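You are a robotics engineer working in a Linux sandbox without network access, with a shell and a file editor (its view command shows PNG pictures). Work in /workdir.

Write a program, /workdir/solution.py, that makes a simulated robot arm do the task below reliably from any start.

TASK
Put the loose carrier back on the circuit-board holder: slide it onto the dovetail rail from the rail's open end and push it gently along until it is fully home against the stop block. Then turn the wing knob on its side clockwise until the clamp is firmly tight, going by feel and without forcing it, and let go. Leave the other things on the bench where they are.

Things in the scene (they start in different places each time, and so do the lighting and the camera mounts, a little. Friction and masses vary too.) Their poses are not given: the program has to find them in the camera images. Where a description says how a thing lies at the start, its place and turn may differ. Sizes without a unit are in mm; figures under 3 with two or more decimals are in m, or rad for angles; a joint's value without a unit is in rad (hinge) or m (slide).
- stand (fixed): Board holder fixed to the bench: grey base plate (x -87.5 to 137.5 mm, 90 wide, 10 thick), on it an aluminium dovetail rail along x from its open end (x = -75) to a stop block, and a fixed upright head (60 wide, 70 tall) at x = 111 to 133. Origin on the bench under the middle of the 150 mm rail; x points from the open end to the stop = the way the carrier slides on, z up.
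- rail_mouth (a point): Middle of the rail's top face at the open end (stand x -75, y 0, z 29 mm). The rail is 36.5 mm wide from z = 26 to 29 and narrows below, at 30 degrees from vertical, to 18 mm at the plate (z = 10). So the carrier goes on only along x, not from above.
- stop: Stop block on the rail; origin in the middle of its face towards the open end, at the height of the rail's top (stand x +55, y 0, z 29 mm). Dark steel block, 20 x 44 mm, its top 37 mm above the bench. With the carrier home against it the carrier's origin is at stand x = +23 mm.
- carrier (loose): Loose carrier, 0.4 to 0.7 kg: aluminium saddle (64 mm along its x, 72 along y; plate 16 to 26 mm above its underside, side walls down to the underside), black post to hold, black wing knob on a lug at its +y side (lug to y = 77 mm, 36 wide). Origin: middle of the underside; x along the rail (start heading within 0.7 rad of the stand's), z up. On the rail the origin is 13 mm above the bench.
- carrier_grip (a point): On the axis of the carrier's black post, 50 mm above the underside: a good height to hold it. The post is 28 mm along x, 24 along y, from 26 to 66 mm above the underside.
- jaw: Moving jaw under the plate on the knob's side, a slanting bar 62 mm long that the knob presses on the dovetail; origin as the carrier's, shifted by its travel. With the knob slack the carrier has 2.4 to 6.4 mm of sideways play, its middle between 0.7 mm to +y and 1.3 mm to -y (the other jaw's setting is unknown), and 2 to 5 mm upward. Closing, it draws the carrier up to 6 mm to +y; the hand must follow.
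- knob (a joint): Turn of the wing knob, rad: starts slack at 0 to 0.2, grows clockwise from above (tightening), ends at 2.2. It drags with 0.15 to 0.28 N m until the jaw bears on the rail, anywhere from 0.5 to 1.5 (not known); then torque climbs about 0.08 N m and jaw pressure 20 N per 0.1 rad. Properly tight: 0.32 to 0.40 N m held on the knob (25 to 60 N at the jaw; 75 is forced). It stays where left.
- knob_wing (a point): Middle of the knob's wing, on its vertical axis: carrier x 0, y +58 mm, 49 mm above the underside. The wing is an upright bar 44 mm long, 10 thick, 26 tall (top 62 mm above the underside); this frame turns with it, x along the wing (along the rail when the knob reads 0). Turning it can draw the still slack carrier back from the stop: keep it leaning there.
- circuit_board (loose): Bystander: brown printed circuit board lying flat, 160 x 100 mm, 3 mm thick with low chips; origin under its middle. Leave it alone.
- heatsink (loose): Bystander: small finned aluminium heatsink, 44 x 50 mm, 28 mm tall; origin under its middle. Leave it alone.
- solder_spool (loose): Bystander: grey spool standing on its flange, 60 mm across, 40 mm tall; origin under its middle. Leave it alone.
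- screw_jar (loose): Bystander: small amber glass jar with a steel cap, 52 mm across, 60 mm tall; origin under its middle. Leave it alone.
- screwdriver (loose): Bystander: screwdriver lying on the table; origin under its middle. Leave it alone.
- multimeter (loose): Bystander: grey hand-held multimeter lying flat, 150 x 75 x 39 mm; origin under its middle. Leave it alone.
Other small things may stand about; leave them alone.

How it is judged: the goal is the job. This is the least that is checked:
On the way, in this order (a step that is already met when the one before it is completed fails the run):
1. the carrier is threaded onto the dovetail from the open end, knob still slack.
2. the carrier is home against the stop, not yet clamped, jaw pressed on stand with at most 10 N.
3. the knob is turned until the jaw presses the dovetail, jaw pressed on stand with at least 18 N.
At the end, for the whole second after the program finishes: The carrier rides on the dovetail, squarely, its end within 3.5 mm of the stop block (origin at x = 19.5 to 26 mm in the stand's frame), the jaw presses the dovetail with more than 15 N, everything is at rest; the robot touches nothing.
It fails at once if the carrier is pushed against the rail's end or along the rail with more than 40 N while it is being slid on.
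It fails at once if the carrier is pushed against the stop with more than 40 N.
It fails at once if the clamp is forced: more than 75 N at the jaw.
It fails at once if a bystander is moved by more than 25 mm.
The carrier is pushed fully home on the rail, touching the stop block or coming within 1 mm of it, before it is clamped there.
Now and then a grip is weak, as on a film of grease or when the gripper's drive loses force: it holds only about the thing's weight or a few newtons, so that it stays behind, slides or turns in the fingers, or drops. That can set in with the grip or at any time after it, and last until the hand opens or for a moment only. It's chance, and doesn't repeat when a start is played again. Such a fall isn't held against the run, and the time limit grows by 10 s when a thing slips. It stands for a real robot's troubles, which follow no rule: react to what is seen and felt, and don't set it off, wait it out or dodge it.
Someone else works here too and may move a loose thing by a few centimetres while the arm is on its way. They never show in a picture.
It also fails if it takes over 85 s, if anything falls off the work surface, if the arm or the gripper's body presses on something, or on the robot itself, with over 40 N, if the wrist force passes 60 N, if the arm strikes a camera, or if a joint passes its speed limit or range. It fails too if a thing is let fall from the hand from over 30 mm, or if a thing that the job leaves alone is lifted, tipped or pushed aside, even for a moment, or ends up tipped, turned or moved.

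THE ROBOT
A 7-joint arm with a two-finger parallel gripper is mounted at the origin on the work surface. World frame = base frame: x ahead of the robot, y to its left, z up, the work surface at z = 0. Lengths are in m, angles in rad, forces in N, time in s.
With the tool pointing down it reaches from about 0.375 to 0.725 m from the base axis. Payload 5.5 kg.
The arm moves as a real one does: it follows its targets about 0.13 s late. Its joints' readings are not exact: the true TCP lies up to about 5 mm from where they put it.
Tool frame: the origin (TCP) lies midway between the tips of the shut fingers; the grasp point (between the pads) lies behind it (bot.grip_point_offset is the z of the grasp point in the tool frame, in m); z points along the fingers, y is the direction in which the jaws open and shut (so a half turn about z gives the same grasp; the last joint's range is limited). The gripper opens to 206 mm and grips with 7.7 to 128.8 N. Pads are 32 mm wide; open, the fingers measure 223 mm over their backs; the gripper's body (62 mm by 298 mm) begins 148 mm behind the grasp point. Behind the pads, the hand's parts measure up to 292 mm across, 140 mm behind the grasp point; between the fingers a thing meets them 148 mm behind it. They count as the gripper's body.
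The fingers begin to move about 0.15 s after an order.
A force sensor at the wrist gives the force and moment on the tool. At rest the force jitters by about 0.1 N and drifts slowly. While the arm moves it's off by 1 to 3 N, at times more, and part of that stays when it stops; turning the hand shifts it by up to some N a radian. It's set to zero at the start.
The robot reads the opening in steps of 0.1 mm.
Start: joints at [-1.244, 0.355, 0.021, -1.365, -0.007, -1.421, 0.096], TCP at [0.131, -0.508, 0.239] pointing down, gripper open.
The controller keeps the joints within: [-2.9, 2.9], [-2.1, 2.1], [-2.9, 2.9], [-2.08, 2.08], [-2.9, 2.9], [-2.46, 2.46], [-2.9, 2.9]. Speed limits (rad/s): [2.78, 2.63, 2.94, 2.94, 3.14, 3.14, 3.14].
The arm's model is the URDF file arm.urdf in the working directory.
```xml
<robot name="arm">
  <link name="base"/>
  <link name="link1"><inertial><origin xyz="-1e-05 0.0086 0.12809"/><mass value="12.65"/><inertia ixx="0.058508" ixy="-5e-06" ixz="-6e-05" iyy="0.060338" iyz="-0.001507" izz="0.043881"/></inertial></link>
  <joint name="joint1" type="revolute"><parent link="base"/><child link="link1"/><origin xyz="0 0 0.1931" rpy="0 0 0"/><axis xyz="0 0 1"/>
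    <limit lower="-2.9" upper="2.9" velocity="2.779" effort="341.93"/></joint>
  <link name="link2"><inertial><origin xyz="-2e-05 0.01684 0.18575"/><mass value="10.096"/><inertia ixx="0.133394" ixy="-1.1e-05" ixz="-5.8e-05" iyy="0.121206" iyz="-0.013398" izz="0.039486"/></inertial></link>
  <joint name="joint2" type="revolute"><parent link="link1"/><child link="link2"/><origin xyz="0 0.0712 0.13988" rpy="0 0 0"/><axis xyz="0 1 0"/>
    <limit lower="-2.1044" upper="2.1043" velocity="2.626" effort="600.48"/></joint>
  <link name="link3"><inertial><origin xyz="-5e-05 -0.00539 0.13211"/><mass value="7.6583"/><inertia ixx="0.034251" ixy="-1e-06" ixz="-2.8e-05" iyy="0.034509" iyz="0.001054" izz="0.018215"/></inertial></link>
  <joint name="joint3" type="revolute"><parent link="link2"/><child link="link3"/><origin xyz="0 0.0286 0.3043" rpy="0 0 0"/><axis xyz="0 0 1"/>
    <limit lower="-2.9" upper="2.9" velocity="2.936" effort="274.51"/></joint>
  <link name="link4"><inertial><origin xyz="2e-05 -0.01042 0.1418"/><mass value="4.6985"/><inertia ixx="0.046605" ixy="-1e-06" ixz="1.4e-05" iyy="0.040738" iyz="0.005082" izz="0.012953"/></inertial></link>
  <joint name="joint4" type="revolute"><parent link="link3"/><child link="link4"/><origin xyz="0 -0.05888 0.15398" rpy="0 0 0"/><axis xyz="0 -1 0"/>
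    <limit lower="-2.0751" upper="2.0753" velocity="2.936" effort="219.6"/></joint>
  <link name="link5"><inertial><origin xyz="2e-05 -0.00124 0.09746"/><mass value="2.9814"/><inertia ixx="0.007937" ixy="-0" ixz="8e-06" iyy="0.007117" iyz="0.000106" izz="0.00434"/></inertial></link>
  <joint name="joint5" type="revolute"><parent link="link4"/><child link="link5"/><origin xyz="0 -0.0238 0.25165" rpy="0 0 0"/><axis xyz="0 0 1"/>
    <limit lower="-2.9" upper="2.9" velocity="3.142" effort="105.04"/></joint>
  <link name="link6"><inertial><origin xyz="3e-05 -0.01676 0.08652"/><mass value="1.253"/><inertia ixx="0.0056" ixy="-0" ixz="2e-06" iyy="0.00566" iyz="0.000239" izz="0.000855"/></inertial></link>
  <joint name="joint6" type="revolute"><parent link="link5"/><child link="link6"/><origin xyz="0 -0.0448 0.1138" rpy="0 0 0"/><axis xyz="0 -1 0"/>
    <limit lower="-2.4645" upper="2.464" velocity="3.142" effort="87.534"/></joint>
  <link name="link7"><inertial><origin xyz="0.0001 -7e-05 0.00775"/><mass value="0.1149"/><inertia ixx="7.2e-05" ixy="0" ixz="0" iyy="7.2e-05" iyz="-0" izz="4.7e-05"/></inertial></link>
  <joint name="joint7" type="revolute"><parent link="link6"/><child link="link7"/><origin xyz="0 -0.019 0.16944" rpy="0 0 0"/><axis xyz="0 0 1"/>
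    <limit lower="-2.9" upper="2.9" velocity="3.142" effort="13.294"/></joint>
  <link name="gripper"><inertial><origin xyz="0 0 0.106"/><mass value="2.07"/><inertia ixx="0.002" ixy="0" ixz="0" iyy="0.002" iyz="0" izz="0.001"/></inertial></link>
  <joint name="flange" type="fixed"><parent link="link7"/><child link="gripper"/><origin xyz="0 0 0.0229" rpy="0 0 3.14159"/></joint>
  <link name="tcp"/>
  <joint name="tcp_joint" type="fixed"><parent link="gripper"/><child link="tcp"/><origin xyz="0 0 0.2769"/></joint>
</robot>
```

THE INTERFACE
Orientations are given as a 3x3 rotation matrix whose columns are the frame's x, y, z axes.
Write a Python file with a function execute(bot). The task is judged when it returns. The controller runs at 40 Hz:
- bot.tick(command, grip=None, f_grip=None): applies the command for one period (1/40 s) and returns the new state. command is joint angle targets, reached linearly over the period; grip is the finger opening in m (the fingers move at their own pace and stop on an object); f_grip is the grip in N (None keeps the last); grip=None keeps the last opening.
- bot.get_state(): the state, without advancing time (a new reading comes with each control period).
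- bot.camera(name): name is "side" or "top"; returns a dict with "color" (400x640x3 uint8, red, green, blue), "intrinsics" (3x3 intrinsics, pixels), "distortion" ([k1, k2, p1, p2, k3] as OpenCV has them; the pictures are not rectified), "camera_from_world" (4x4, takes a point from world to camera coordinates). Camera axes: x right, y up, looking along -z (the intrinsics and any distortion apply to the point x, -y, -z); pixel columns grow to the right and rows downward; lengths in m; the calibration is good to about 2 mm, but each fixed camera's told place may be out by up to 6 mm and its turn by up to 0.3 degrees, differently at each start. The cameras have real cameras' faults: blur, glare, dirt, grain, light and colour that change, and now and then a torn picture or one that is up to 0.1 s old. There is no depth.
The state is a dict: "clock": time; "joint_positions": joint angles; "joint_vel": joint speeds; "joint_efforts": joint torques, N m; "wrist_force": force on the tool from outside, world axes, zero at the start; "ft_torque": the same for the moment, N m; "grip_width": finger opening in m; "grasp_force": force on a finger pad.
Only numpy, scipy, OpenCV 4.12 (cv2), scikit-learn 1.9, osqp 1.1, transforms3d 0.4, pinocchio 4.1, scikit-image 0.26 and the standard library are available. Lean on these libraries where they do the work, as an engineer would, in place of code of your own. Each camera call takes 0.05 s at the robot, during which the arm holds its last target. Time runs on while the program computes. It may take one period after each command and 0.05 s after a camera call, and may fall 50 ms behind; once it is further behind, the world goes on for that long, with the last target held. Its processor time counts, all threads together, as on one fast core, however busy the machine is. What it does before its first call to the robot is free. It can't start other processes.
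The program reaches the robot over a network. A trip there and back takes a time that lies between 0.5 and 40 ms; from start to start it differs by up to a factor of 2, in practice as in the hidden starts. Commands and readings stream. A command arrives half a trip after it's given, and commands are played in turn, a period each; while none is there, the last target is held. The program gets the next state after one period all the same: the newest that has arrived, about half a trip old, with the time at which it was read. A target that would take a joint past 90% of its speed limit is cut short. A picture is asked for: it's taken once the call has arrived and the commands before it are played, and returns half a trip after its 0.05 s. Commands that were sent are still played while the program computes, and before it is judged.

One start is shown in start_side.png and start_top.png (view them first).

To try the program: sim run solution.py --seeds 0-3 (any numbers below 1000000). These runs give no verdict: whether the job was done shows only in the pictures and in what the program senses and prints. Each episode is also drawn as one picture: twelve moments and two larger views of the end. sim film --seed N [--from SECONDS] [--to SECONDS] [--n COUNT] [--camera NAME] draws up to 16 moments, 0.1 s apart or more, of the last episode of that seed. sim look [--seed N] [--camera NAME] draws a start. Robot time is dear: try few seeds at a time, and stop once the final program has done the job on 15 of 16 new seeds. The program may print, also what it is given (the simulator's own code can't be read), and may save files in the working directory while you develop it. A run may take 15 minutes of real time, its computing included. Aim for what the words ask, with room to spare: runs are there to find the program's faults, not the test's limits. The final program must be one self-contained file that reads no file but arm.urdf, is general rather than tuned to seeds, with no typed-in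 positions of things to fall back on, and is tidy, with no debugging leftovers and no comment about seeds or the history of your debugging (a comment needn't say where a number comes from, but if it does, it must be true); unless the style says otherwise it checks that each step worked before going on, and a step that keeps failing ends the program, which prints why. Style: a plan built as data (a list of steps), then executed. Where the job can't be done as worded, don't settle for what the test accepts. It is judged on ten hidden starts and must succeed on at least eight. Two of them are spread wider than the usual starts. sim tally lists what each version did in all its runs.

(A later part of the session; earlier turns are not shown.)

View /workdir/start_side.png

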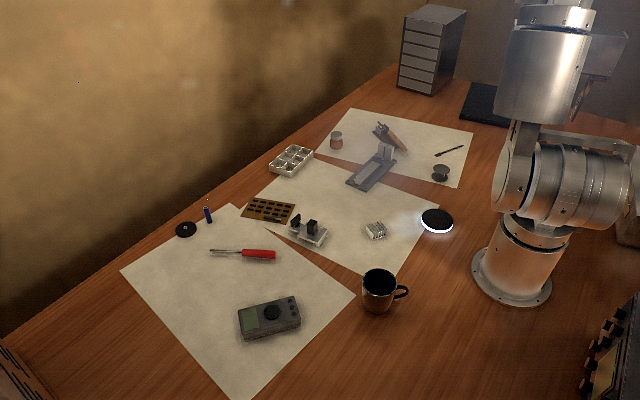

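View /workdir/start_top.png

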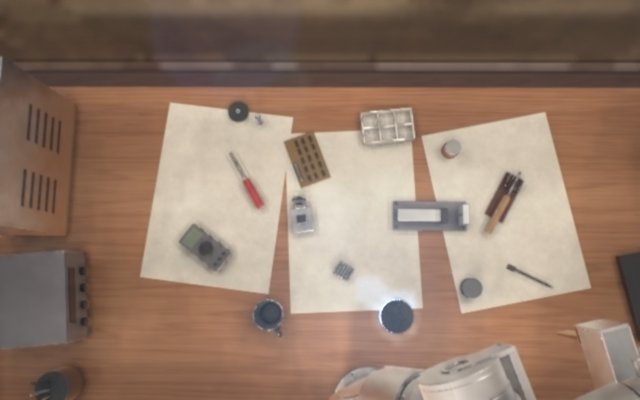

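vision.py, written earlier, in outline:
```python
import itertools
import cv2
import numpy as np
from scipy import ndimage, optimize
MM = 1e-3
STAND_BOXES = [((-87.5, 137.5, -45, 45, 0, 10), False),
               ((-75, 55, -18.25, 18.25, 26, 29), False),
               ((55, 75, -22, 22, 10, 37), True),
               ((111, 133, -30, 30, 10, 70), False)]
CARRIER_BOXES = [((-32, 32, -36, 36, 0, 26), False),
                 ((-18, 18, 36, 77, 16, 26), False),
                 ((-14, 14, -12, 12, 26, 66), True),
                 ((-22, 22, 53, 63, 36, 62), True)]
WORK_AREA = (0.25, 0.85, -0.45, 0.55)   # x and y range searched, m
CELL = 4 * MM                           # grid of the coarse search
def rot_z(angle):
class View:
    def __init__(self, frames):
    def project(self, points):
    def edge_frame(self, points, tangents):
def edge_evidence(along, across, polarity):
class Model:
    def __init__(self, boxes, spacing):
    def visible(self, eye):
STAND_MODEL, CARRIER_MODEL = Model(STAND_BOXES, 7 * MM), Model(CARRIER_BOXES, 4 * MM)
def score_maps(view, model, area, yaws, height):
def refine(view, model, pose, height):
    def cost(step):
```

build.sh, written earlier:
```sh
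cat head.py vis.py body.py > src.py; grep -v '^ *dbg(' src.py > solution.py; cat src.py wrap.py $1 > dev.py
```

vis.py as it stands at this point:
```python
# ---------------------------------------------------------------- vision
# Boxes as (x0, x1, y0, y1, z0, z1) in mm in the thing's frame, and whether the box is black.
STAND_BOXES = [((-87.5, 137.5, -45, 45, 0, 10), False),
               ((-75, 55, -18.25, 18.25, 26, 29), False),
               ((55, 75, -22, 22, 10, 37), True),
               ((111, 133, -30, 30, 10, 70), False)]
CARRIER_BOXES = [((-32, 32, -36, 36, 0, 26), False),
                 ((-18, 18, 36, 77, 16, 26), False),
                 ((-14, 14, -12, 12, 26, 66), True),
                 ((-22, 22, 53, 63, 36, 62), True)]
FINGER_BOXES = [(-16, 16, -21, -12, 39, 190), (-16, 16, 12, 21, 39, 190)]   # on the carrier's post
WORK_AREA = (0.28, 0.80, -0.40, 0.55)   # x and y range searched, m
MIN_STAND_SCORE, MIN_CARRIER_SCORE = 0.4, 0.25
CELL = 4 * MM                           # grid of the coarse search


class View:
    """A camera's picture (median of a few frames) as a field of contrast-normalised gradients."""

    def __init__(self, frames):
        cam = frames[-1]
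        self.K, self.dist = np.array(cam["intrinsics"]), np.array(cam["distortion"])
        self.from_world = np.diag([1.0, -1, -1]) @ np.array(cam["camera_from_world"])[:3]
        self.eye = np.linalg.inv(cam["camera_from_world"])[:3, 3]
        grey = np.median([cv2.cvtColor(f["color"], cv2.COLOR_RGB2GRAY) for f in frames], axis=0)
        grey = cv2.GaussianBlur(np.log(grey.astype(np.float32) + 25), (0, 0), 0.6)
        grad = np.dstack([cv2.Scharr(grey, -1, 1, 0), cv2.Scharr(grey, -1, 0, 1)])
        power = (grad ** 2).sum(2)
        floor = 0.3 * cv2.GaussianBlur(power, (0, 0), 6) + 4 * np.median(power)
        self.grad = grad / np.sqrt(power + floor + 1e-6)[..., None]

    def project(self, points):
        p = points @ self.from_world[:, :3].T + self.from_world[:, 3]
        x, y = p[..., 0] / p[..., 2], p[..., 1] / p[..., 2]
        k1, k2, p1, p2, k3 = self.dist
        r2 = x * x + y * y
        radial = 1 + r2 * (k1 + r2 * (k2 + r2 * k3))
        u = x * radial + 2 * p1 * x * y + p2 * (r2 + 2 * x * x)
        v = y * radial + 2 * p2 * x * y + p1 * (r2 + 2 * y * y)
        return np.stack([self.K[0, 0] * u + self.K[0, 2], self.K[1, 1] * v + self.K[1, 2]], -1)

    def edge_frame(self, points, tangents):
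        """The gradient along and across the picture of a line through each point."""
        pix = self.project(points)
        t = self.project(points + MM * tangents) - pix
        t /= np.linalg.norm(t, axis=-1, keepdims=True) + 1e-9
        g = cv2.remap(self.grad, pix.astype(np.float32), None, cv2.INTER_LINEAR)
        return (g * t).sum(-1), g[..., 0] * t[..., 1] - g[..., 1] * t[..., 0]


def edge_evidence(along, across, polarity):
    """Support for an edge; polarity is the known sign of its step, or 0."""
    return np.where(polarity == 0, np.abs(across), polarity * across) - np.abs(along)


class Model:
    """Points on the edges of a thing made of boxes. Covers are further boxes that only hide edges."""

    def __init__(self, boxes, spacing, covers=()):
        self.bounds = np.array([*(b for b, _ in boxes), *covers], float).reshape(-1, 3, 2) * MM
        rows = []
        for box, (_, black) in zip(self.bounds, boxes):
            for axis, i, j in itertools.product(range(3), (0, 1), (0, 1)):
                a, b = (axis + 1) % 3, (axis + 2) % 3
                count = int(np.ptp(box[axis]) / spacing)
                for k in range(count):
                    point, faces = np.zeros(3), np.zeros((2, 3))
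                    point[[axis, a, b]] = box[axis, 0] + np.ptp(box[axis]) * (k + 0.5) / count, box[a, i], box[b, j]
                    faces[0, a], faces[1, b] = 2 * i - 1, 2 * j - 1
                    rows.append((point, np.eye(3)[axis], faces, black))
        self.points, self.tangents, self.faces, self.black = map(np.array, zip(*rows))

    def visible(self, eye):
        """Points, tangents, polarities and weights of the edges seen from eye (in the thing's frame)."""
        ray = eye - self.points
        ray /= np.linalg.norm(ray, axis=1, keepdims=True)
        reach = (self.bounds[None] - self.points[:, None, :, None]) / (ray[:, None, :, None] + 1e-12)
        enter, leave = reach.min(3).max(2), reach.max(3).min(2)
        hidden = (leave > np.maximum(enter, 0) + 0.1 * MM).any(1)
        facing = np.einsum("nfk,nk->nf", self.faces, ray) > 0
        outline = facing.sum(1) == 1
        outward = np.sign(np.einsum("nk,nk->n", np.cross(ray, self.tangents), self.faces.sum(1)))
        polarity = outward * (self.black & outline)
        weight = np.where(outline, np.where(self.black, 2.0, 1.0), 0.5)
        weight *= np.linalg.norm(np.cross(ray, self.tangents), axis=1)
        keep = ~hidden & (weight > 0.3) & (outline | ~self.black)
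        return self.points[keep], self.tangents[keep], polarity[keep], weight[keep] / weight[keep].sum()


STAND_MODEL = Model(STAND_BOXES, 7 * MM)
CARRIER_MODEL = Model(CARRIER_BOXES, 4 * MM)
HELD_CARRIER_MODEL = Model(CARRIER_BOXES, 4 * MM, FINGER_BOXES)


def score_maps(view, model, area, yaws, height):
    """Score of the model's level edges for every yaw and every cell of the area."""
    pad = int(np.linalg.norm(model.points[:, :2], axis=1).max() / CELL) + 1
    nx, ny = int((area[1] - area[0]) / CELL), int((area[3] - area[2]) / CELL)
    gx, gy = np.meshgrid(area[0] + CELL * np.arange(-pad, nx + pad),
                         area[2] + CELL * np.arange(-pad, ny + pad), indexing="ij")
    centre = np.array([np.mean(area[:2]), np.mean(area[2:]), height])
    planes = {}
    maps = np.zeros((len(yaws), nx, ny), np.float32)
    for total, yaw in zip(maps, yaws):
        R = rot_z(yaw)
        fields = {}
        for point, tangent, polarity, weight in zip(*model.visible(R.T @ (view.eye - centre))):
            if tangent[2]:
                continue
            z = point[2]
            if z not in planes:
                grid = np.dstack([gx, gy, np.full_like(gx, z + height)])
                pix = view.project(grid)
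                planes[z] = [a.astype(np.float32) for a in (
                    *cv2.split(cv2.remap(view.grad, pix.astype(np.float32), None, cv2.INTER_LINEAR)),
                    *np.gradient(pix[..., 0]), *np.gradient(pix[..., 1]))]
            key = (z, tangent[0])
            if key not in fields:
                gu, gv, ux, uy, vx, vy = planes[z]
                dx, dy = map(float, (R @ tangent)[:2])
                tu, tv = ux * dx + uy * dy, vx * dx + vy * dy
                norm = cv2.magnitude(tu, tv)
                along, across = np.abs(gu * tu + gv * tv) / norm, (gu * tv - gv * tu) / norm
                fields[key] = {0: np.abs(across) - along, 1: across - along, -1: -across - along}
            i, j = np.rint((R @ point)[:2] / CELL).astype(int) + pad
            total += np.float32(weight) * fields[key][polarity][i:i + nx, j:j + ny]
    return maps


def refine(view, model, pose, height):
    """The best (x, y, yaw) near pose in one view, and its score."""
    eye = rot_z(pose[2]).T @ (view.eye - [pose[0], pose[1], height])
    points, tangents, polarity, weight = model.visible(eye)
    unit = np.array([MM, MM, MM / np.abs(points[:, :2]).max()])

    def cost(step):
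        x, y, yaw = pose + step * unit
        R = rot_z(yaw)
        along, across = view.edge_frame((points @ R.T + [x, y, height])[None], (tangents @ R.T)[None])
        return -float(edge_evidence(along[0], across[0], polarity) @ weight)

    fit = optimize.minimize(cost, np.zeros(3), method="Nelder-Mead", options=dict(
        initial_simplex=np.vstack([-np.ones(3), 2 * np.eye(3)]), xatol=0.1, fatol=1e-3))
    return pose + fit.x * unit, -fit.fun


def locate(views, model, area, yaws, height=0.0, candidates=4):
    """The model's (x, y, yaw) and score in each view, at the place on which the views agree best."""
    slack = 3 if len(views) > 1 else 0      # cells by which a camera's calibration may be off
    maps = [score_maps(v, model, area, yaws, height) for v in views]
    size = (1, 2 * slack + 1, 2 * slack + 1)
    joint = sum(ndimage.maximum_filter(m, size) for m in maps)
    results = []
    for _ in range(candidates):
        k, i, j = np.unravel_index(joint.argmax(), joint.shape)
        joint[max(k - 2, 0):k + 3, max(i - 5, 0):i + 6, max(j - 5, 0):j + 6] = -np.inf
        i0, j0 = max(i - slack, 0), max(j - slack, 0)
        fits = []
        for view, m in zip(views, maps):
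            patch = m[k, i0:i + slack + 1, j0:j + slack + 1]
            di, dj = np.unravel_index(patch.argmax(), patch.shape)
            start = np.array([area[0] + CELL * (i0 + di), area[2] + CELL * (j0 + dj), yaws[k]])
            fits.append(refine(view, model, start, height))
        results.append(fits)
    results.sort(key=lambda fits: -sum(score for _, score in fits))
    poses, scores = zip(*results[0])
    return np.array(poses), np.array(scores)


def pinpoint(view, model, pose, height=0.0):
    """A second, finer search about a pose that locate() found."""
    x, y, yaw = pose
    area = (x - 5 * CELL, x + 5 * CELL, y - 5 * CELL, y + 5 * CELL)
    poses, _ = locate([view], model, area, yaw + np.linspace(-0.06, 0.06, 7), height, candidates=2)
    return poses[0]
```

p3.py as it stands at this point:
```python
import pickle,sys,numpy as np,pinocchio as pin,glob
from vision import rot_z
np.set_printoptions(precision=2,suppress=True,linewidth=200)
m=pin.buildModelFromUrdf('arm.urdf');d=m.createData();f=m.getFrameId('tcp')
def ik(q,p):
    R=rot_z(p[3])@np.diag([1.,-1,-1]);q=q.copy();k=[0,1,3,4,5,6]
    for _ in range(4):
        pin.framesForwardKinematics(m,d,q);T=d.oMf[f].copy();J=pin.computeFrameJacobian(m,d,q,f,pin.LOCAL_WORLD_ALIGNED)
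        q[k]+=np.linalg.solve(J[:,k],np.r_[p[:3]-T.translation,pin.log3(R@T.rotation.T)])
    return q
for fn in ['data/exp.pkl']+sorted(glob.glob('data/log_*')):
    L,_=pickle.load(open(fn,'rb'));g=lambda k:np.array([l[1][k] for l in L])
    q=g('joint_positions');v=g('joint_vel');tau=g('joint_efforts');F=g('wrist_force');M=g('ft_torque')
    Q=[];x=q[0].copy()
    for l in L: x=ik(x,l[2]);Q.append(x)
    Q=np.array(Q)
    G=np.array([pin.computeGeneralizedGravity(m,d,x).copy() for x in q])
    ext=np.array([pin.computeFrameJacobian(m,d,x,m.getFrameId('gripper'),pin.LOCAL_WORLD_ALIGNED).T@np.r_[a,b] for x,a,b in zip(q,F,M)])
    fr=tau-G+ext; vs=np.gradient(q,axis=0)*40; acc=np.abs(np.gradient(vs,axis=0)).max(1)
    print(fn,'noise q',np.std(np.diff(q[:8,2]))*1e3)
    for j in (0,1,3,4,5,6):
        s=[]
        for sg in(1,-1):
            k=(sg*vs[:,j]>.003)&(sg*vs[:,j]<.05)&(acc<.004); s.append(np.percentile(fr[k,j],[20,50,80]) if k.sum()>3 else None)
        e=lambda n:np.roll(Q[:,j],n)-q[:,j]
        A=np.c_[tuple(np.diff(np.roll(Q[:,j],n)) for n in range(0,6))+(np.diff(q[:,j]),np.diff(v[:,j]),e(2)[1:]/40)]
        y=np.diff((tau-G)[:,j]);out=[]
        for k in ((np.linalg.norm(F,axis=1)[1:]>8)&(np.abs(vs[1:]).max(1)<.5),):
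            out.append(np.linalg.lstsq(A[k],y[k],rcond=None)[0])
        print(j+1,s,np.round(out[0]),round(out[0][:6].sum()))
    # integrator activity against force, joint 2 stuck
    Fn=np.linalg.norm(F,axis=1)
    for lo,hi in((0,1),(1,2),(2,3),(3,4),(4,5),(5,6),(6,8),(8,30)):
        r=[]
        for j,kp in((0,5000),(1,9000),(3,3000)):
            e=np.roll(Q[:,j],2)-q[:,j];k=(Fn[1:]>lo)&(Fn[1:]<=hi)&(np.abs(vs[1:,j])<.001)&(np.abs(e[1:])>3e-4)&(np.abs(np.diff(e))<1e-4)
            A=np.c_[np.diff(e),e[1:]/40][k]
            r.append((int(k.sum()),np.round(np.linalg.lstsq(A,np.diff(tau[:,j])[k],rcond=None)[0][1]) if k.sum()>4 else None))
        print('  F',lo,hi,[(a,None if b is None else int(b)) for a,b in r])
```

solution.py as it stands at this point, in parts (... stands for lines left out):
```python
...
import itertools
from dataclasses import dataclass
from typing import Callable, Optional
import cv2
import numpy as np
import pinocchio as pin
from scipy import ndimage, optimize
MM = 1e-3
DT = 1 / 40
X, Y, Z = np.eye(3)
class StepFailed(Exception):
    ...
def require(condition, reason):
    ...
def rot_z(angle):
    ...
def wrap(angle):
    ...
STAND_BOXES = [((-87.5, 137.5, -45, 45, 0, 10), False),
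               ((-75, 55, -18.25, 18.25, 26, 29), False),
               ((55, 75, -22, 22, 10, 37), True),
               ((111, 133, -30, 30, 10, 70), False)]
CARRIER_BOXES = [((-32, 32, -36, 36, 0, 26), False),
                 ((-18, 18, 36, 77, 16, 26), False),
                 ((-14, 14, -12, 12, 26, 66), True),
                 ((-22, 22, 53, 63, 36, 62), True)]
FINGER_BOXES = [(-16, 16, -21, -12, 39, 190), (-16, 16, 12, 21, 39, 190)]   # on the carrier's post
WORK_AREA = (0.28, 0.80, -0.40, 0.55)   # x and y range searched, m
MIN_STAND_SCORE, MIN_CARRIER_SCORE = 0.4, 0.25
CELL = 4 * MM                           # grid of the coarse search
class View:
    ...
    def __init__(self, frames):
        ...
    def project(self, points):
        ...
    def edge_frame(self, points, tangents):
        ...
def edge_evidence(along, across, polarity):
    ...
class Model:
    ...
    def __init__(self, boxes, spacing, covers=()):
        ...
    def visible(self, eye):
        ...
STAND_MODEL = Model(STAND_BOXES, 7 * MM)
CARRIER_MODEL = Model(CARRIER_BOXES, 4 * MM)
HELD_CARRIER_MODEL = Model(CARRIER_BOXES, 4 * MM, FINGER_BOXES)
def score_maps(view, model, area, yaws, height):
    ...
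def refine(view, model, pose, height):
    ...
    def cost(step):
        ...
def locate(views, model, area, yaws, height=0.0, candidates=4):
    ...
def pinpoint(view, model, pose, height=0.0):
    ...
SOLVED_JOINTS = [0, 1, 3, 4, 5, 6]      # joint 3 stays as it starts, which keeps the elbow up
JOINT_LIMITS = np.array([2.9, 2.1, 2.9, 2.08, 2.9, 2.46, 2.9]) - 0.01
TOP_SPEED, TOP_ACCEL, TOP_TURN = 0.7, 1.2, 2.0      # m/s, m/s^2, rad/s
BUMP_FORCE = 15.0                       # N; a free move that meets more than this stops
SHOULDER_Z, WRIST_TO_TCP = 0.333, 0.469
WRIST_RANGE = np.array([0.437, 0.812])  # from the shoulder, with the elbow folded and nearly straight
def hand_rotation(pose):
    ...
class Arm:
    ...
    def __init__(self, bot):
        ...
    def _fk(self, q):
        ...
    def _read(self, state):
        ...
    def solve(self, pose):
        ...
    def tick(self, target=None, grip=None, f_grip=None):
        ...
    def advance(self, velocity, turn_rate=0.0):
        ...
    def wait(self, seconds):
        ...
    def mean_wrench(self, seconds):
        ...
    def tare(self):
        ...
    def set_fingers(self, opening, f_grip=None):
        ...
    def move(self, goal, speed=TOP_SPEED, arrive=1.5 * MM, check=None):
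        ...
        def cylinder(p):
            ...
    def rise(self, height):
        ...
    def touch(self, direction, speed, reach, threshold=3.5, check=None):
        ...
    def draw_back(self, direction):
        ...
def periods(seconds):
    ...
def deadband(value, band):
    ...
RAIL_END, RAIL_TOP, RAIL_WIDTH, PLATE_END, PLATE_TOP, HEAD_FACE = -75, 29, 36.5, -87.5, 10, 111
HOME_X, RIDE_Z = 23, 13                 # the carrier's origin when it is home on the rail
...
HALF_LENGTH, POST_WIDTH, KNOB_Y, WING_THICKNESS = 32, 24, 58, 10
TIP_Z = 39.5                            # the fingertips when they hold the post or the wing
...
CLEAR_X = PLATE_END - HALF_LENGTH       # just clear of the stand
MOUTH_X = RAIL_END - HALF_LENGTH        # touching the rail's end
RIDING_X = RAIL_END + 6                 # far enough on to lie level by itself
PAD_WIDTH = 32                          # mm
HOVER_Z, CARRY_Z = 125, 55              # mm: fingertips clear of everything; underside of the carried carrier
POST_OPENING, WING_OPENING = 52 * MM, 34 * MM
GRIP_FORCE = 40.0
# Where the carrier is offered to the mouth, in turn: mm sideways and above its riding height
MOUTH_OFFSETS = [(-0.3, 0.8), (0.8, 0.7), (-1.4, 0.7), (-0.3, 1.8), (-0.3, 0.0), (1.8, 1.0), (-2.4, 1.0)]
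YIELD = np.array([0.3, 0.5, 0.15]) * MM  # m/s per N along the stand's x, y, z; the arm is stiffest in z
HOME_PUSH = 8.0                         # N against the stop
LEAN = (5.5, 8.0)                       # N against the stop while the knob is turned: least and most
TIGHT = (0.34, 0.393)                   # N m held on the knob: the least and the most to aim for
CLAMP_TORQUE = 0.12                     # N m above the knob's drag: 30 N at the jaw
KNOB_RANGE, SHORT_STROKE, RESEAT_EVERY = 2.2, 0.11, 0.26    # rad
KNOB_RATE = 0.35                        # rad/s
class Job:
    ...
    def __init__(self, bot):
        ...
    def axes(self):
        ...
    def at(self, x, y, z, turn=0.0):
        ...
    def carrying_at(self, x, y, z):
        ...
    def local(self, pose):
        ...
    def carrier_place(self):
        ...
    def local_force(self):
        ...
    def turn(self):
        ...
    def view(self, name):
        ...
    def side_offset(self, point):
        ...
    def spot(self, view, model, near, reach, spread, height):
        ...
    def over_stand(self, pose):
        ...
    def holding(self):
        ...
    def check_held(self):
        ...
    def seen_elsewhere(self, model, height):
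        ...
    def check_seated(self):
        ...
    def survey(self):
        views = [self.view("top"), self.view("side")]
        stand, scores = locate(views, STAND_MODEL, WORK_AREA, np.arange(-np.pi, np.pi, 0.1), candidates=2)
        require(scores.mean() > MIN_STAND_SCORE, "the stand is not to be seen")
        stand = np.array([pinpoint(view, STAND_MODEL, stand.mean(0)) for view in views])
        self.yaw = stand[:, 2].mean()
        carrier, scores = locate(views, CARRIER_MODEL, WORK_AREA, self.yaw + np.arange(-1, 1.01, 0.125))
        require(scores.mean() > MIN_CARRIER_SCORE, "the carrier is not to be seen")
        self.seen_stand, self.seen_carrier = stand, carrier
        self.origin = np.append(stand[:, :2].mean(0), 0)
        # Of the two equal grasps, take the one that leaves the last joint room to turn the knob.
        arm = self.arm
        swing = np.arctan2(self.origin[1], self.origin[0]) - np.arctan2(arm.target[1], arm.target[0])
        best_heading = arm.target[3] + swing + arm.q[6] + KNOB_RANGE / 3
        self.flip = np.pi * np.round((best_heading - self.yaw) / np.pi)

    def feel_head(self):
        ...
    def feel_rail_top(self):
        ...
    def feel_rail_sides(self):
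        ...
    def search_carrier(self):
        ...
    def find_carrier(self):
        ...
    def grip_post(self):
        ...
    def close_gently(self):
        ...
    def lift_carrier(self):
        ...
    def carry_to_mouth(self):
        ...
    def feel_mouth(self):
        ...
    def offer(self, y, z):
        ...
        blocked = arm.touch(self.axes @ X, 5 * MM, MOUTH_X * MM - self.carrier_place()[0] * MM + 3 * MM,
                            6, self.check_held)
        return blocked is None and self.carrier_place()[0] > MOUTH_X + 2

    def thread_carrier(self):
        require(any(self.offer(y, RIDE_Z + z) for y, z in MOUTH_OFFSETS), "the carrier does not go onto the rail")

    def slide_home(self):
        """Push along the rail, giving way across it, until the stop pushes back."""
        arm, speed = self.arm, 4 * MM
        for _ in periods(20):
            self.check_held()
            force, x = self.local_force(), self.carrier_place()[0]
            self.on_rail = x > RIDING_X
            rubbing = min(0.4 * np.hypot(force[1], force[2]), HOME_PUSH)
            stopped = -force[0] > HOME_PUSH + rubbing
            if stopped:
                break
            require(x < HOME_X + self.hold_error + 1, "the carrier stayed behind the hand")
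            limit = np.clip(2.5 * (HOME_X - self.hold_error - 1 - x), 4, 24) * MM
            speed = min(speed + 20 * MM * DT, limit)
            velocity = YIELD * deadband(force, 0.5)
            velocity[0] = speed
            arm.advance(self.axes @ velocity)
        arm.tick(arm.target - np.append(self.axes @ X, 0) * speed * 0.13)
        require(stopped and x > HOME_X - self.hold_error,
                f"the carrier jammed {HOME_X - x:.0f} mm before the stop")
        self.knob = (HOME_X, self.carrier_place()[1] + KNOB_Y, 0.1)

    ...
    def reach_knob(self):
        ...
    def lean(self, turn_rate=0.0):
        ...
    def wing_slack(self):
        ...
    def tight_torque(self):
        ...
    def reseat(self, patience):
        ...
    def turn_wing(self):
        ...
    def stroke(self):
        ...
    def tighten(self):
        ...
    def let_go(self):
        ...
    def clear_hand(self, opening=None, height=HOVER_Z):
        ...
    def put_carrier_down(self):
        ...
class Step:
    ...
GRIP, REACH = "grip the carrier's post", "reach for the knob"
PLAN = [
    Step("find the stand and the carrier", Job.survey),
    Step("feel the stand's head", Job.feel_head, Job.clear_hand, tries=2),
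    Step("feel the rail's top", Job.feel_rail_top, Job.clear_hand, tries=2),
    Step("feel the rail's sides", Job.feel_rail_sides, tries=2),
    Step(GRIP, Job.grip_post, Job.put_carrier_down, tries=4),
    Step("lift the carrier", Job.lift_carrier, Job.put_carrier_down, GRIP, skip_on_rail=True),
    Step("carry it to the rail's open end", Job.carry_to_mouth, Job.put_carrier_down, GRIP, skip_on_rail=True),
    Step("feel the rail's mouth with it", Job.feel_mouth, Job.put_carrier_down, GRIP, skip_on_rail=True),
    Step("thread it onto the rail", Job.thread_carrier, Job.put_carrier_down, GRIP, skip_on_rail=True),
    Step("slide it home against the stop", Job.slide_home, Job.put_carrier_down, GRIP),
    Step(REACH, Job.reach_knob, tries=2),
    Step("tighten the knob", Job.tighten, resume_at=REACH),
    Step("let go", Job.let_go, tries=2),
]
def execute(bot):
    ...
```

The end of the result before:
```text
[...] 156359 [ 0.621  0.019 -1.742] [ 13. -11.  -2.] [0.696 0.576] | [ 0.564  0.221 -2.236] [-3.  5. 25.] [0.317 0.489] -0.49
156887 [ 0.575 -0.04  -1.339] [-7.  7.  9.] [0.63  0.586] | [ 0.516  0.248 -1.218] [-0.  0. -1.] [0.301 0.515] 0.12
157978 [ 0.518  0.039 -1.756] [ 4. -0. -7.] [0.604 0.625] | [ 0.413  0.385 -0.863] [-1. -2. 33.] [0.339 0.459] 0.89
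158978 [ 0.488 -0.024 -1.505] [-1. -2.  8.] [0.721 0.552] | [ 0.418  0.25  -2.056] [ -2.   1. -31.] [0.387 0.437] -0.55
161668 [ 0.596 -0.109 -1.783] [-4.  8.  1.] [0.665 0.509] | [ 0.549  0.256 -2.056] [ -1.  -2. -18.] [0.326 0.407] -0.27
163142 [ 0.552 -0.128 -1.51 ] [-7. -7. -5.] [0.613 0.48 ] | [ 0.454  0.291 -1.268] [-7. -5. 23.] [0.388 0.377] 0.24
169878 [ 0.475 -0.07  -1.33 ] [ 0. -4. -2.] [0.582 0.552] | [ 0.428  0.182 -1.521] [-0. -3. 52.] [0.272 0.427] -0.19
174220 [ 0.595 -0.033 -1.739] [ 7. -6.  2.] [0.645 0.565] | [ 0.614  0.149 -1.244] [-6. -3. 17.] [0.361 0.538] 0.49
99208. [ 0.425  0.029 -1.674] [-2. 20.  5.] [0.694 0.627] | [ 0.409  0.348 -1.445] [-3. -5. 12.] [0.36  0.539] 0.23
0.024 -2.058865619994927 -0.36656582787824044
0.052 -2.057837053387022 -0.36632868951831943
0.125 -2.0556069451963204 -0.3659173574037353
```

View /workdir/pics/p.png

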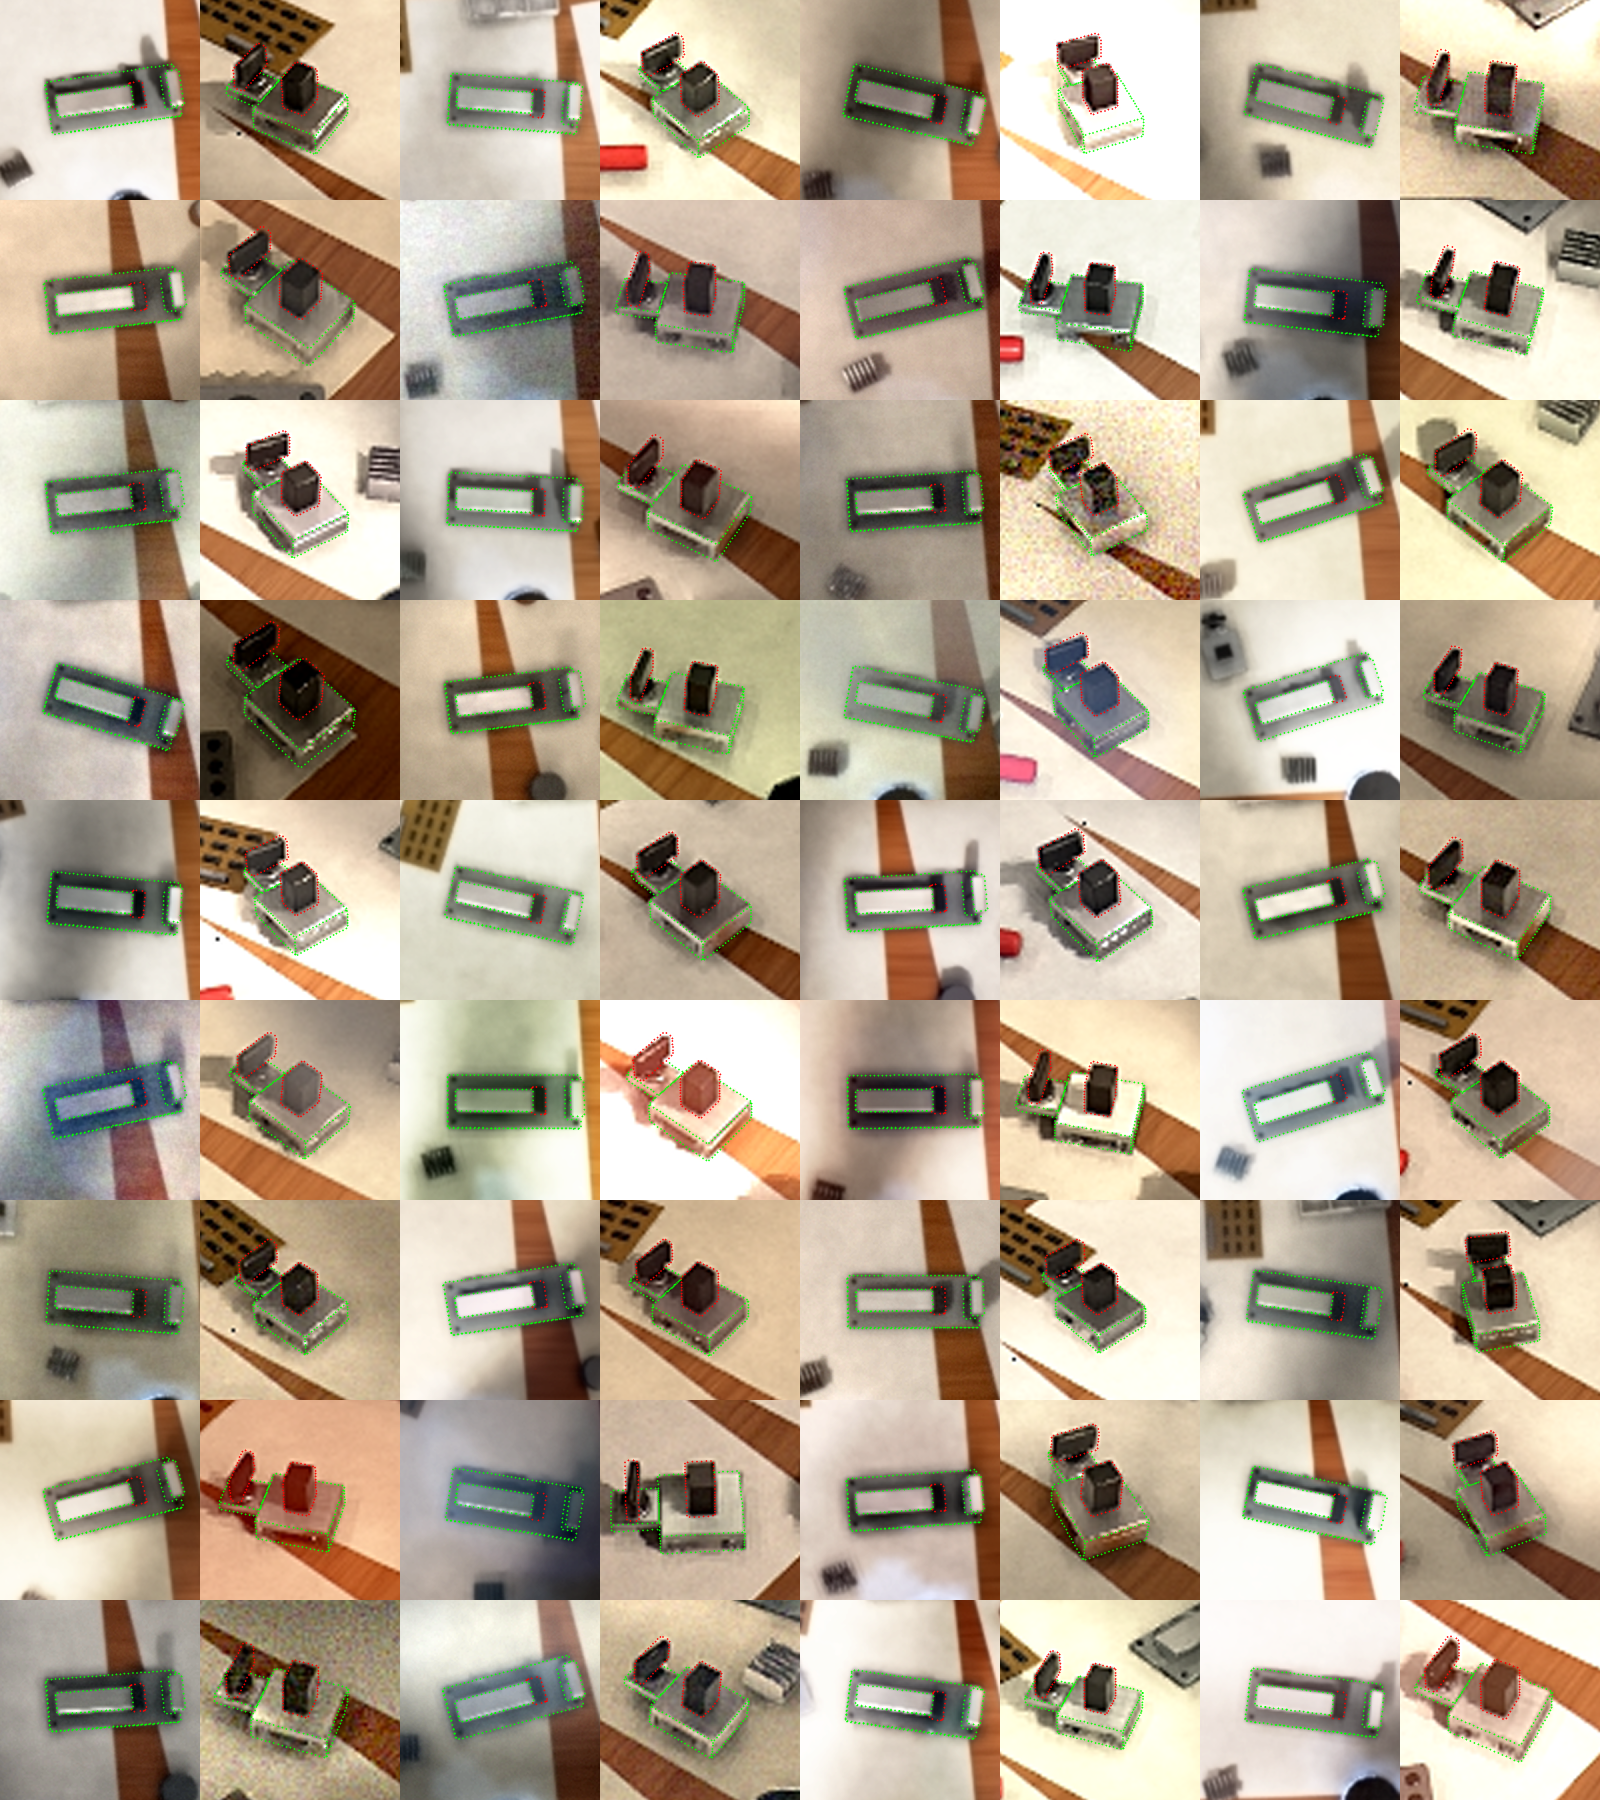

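```bash
cd /workdir; sed -i 's/slack = 3 if/slack = 4 if/' vis.py
sed -i 's/np.arange(-1, 1.01, 0.125)/np.arange(-1.25, 1.26, 0.125)/; s/        self.yaw = stand\[:, 2\].mean()/        self.yaw = np.average(stand[:, 2], weights=(0.7, 0.3))      # the slanting view judges a turn less well/' body.py
cp x2.py xc.py; cat >> xc.py <<'E'
def bias(self): self.origin+=self.axes@Y*(3.3*MM if self.origin[0]>.58 else -3.3*MM)
PLAN.insert(8,Step('bias',bias))
E
sh build.sh xc.py; sim run dev.py --seeds 14,15 | grep -v -e sides -e 'survey' -e spot
```

```text
seed 14: stopped at 85.00 s: out of time (85.0 s, 2.05 s of it while the program computed)
  peaks (forces smoothed over 0.04 s; joint_speed as a share of its limit): {'wrist_N': 15.64, 'joint_speed': 0.43}
  printed:
    [2.4] feel_head
        head 8.081254409095791
    [9.5] feel_rail_top
        top 1.7292028169580114
    [17.7] grip_post
        in hand [-0.3801  0.4993  3.9355] 0.45959828472599024
        grip 0.023837 [-0.8365 -1.2927  7.3933 -0.3198  0.0099 -0.0135] [-329.0448   27.8815   38.5955]
    [21.8] lift_carrier
        in hand [  2.0116   0.275  -10.763 ] 0.5403411859132926
    [23.5] carry_to_mouth
        in hand [-0.7204 -0.9894 11.6966] 0.4249871452389715
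    [26.3] feel_mouth
        mouth [ 4.3181  0.     38.5955] 0.13207815029149117
    [31.9] bias
    [31.9] thread_carrier
        offer -0.3 13.8 [-106.9735    0.0028   13.681 ] [-106.746    -0.1273   13.7217] [-0.4076 -0.2216 -0.1848]
        offer 0.8 13.7 [-107.0593    2.347    14.8149] [-106.7979    2.1199   14.7282] [-0.044   0.1628  0.1411]
        offer -1.4 13.7 [-107.0071    0.2977   15.0083] [-106.6901    0.1083   14.9739] [-0.0321  0.2265  0.1054]
        offer -0.3 14.8 [-106.9312   -0.1246   14.7808] [-106.6348   -0.2437   14.7788] [-1.0953  0.1543  0.1944]
        offer -0.3 13.0 [-106.9988    0.8374   13.7862] [-106.607     0.5167   13.6899] [0.3305 0.1438 0.0121]
        offer 1.8 14.0 [-106.8821    1.8864   13.9295] [-106.6387    1.8042   13.9959] [-1.1619 -0.3484 -0.1156]
        offer -2.4 14.0 [-106.9924   -0.4199   15.3746] [-106.6606   -0.6771   15.2899] [-0.2387  0.0608  0.2821]
    Could not thread it onto the rail: the carrier does not go onto the rail. Trying again.
    [52.0] grip_post
        in hand [-0.0817  0.4529 -0.7488] 0.5178667881192949
        grip 0.023837 [ 0.0427  0.1732  2.5046  0.072  -0.25   -0.0007] [-329.4145   24.8443   38.4701]
    [55.9] lift_carrier
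        in hand [  2.9987   3.9221 -10.3712] 0.5109378842307764
    [57.6] carry_to_mouth
        in hand [-0.3362  2.4828 11.6405] 0.43611503572913746
    [60.4] feel_mouth
        mouth [ 3.5638  0.     38.4701] 0.09679414381725593
    [65.9] bias
    [65.9] thread_carrier
        offer -0.3 13.8 [-107.2565    0.0052   13.7291] [-106.9644   -0.0712   13.7316] [0.5111 0.1485 0.4362]
        offer 0.8 13.7 [-107.0662    2.103    14.7643] [-106.9023    1.981    14.7428] [-1.461  -0.6243 -0.1095]
        offer -1.4 13.7 [-107.1502    0.3841   15.0118] [-106.8938    0.1414   14.9237] [0.4952 0.3015 0.3596]
        offer -0.3 14.8 [-107.1316   -0.1557   14.8302] [-106.877    -0.217    14.8403] [0.4433 0.143  0.0181]
        offer -0.3 13.0 [-106.9309    0.8997   13.9166] [-106.7623    0.6459   13.8266] [-0.5845 -0.1814 -0.4223]
        offer 1.8 14.0 [-106.935     1.8696   13.9972] [-106.684     1.8154   14.0039] [0.2436 0.0046 0.0144]
        offer -2.4 14.0 [-106.9128   -1.0053   15.094 ] [-106.7195   -1.2261   15.092 ] [-0.9451 -0.5019 -0.4733]
    Could not thread it onto the rail: the carrier does not go onto the rail. Trying again.
    log 116721
seed 15: ran (63.7 s, 1.75 s of it while the program computed)
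  peaks (forces smoothed over 0.04 s; joint_speed as a share of its limit): {'wrist_N': 22.77, 'joint_speed': 0.49}
  printed:
    [2.1] feel_head
        head 5.761588278825727
    [8.6] feel_rail_top
        top 1.4849753685548777
    [17.2] grip_post
        in hand [-0.2258 -0.2081  7.5889] 0.4494472465210915
        grip 0.023837 [-0.1205 -0.271  -0.354  -0.1119 -0.095  -0.0172] [-183.9656 -117.5572   38.6136]
    [21.1] lift_carrier
        in hand [  0.2697   1.6915 -36.7255] 0.4668369832545081
    [22.8] carry_to_mouth
        in hand [ -3.6916  -3.8217 -42.8803] 0.3867810583537443
    [25.2] feel_mouth
        mouth [ 2.4758  0.     38.6136] 0.3628922777417287
    [30.5] bias
    [30.5] thread_carrier
        offer -0.3 13.8 [-107.4353    0.0907   14.0196] [-106.9658   -0.1102   13.8591] [ 0.6003 -0.0503 -0.0727]
        offer 0.8 13.7 [-103.9554    0.6634   12.9485] None [-2.6663  7.3889 -0.2114]
    [34.2] slide_home
        home [22.727   2.6941 13.6991] [-9.1008 -1.0358  1.4828]
    [41.2] reach_knob
    [43.7] tighten
        stroke [23.0619 60.9571  0.7078] [-7.6831 -0.8085 -9.7563] 0.409 0.393 0.33
        stroke [23.0859 60.9712  0.7142] [-4.7294 -2.2211 -0.5276] 0.408 0.393 0.33
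    The knob holds 0.41 N m at a turn of 0.71 rad.
    [50.8] let_go
    [51.9] audit
       AUDIT carrier x 21.79
       AUDIT fwd 0.437 back -0.157 friction 0.287 jaw as left 34.7 N
    The carrier is home and clamped.
    log 143594
seed 14 drawn, picture: /workdir/pics/film_74_14.png
seed 15 drawn, picture: /workdir/pics/film_74_15.png
2 run
```

```bash
cd /workdir; cat > e.py <<'E'
import pickle,glob,numpy as np
from vision import rot_z
for fn in sorted(glob.glob('data/log_*')):
    L,_=pickle.load(open(fn,'rb'));I=[l for l in L if l[0]=='thread_carrier']
    if not I: continue
    R=rot_z(I[0][6]);e=np.array([(l[3]-l[2])[:3]@R*1e3 for l in I]);F=np.array([l[1]['wrist_force']-l[4][:3] for l in I])
    print(fn,len(I),np.round(e[-25,1:],2),np.round(abs(e[-28:-15,1:]).max(0),2),np.round(np.linalg.norm(F[-30:],axis=1).max(),1))
E
python3 e.py
python3 - <<'E'
s=open('body.py').read()
def rep(a,b):
    global s
    assert s.count(a)==1,a
    s=s.replace(a,b)
i=s.index("    def offer");j=s.index("    def slide_home")
s=s[:i]+'''    def offer(self, y, z, run_up):
        """Bring the carrier to the mouth at (y, z) mm and creep forward. True if it goes on."""
        arm, forward = self.arm, self.axes @ X
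        arm.move(self.carrying_at(MOUTH_X - run_up, y, z), arrive=0.5 * MM)
        # Joints that reverse stick for a while. A run-up frees them; then the hand is given time to line up.
        for _ in periods(3):
            self.check_held()
            gap = MOUTH_X + self.hold[0] - self.local(arm.target)[0]
            if gap > 1.5:
                arm.advance(forward * np.clip(2.5 * gap, 5, 15) * MM)
            elif np.abs(self.carrier_place()[1:] - (y, z)).max() > 0.4:
                arm.tick()
            else:
                break
        blocked = arm.touch(forward, 5 * MM, (MOUTH_X + 3 - self.carrier_place()[0]) * MM, 6, self.check_held)
        dbg("offer", y, z, self.carrier_place(), blocked if blocked is None else self.local(blocked) - self.hold, self.local_force())
        return blocked is None and self.carrier_place()[0] > MOUTH_X + 2

    def thread_carrier(self):
        for attempt, (y, z) in enumerate(MOUTH_OFFSETS):
            if self.offer(y, RIDE_Z + z, run_up=12 if attempt else 4):
                return
        raise StepFailed("the carrier does not go onto the rail")

'''+s[j:]
rep("[(-0.3, 0.8), (0.8, 0.7), (-1.4, 0.7), (-0.3, 1.8), (-0.3, 0.0), (1.8, 1.0), (-2.4, 1.0)]","[(-0.3, 0.8), (1.6, 0.8), (-2.2, 0.8), (-0.3, 2.2), (-0.3, -0.4)]")
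open('body.py','w').write(s)
E
sh build.sh xc.py; sim run dev.py --seeds 14 | grep -v -e sides -e 'survey' -e spot
```

```text
data/log_104630.pkl 84 [0.19 0.18] [0.53 0.39] 0.4
data/log_109942.pkl 84 [-0.03  0.08] [0.17 0.09] 0.5
data/log_114189.pkl 84 [-0.12  0.07] [0.33 0.07] 0.5
data/log_116721.pkl 1565 [0.01 1.58] [0.01 1.58] 0.5
data/log_118276.pkl 84 [-0.22  0.49] [0.3  0.83] 0.7
data/log_128003.pkl 81 [-0.23  0.07] [0.38 0.1 ] 0.5
data/log_130522.pkl 84 [0.36 0.82] [0.46 0.93] 0.7
data/log_132362.pkl 85 [-0.23  0.04] [0.38 0.08] 0.5
data/log_137941.pkl 76 [-1.38  0.13] [1.5  0.32] 0.8
data/log_138379.pkl 83 [0.   0.08] [0.14 0.08] 2.4
data/log_143594.pkl 148 [ 0.99 -0.03] [1.04 0.85] 8.8
data/log_145313.pkl 151 [-0.35  0.13] [0.62 0.13] 1.8
data/log_148974.pkl 84 [-0.34  0.33] [0.63 0.5 ] 0.6
data/log_151244.pkl 84 [0.76 0.35] [1.08 0.53] 0.4
data/log_155022.pkl 84 [-0.27  0.05] [0.27 0.07] 0.4
seed 14: ran (71.69 s, 1.76 s of it while the program computed)
  peaks (forces smoothed over 0.04 s; joint_speed as a share of its limit): {'wrist_N': 20.82, 'joint_speed': 0.59}
  printed:
    [2.1] feel_head
        head 8.091464650542775
    [9.2] feel_rail_top
        top 1.7313594799596963
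    [17.4] grip_post
        in hand [-0.1124  0.331   4.8624] 0.4534380349174113
        grip 0.023837 [-0.7203 -1.3653  7.607  -0.3063 -0.0087 -0.0188] [-329.1369   27.9791   38.5937]
    [21.6] lift_carrier
        in hand [  2.2198   0.5549 -12.5806] 0.5424425508007465
    [23.2] carry_to_mouth
        in hand [-0.5249 -0.7377 13.7048] 0.42720883363287454
    [26.0] feel_mouth
        mouth [ 4.2156  0.     38.5937] 0.13573883556473731
    [31.6] bias
    [31.6] thread_carrier
        offer -0.3 13.8 [-106.9915   -0.0586   13.6446] [-106.6879   -0.2478   13.6423] [-0.9161 -0.3104 -0.2185]
        offer 1.6 13.8 [-106.9713    1.6791   13.7664] [-106.8034    1.6194   13.7832] [-1.4411 -0.2688 -0.2514]
        offer -2.2 13.8 [-103.9366   -2.2282   13.8379] None [-0.015   0.1204  0.0223]
    [38.7] slide_home
        home [22.58   -3.2209 13.5801] [-9.0625  0.8775  1.2033]
    [45.6] reach_knob
    [48.2] tighten
        stroke [23.1288 55.7724  1.0913] [-7.851   2.5826 -6.6235] 0.413 0.393 0.334
        stroke [23.078  55.7106  1.0885] [-3.4288 -1.1162 10.7244] 0.407 0.393 0.334
    The knob holds 0.41 N m at a turn of 1.09 rad.
    [58.3] let_go
    [59.3] audit
       AUDIT carrier x 22.46
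       AUDIT fwd 0.433 back -0.157 friction 0.285 jaw as left 34.2 N
    The carrier is home and clamped.
    log 116721
seed 14 drawn, picture: /workdir/pics/film_75_14.png
1 run
```

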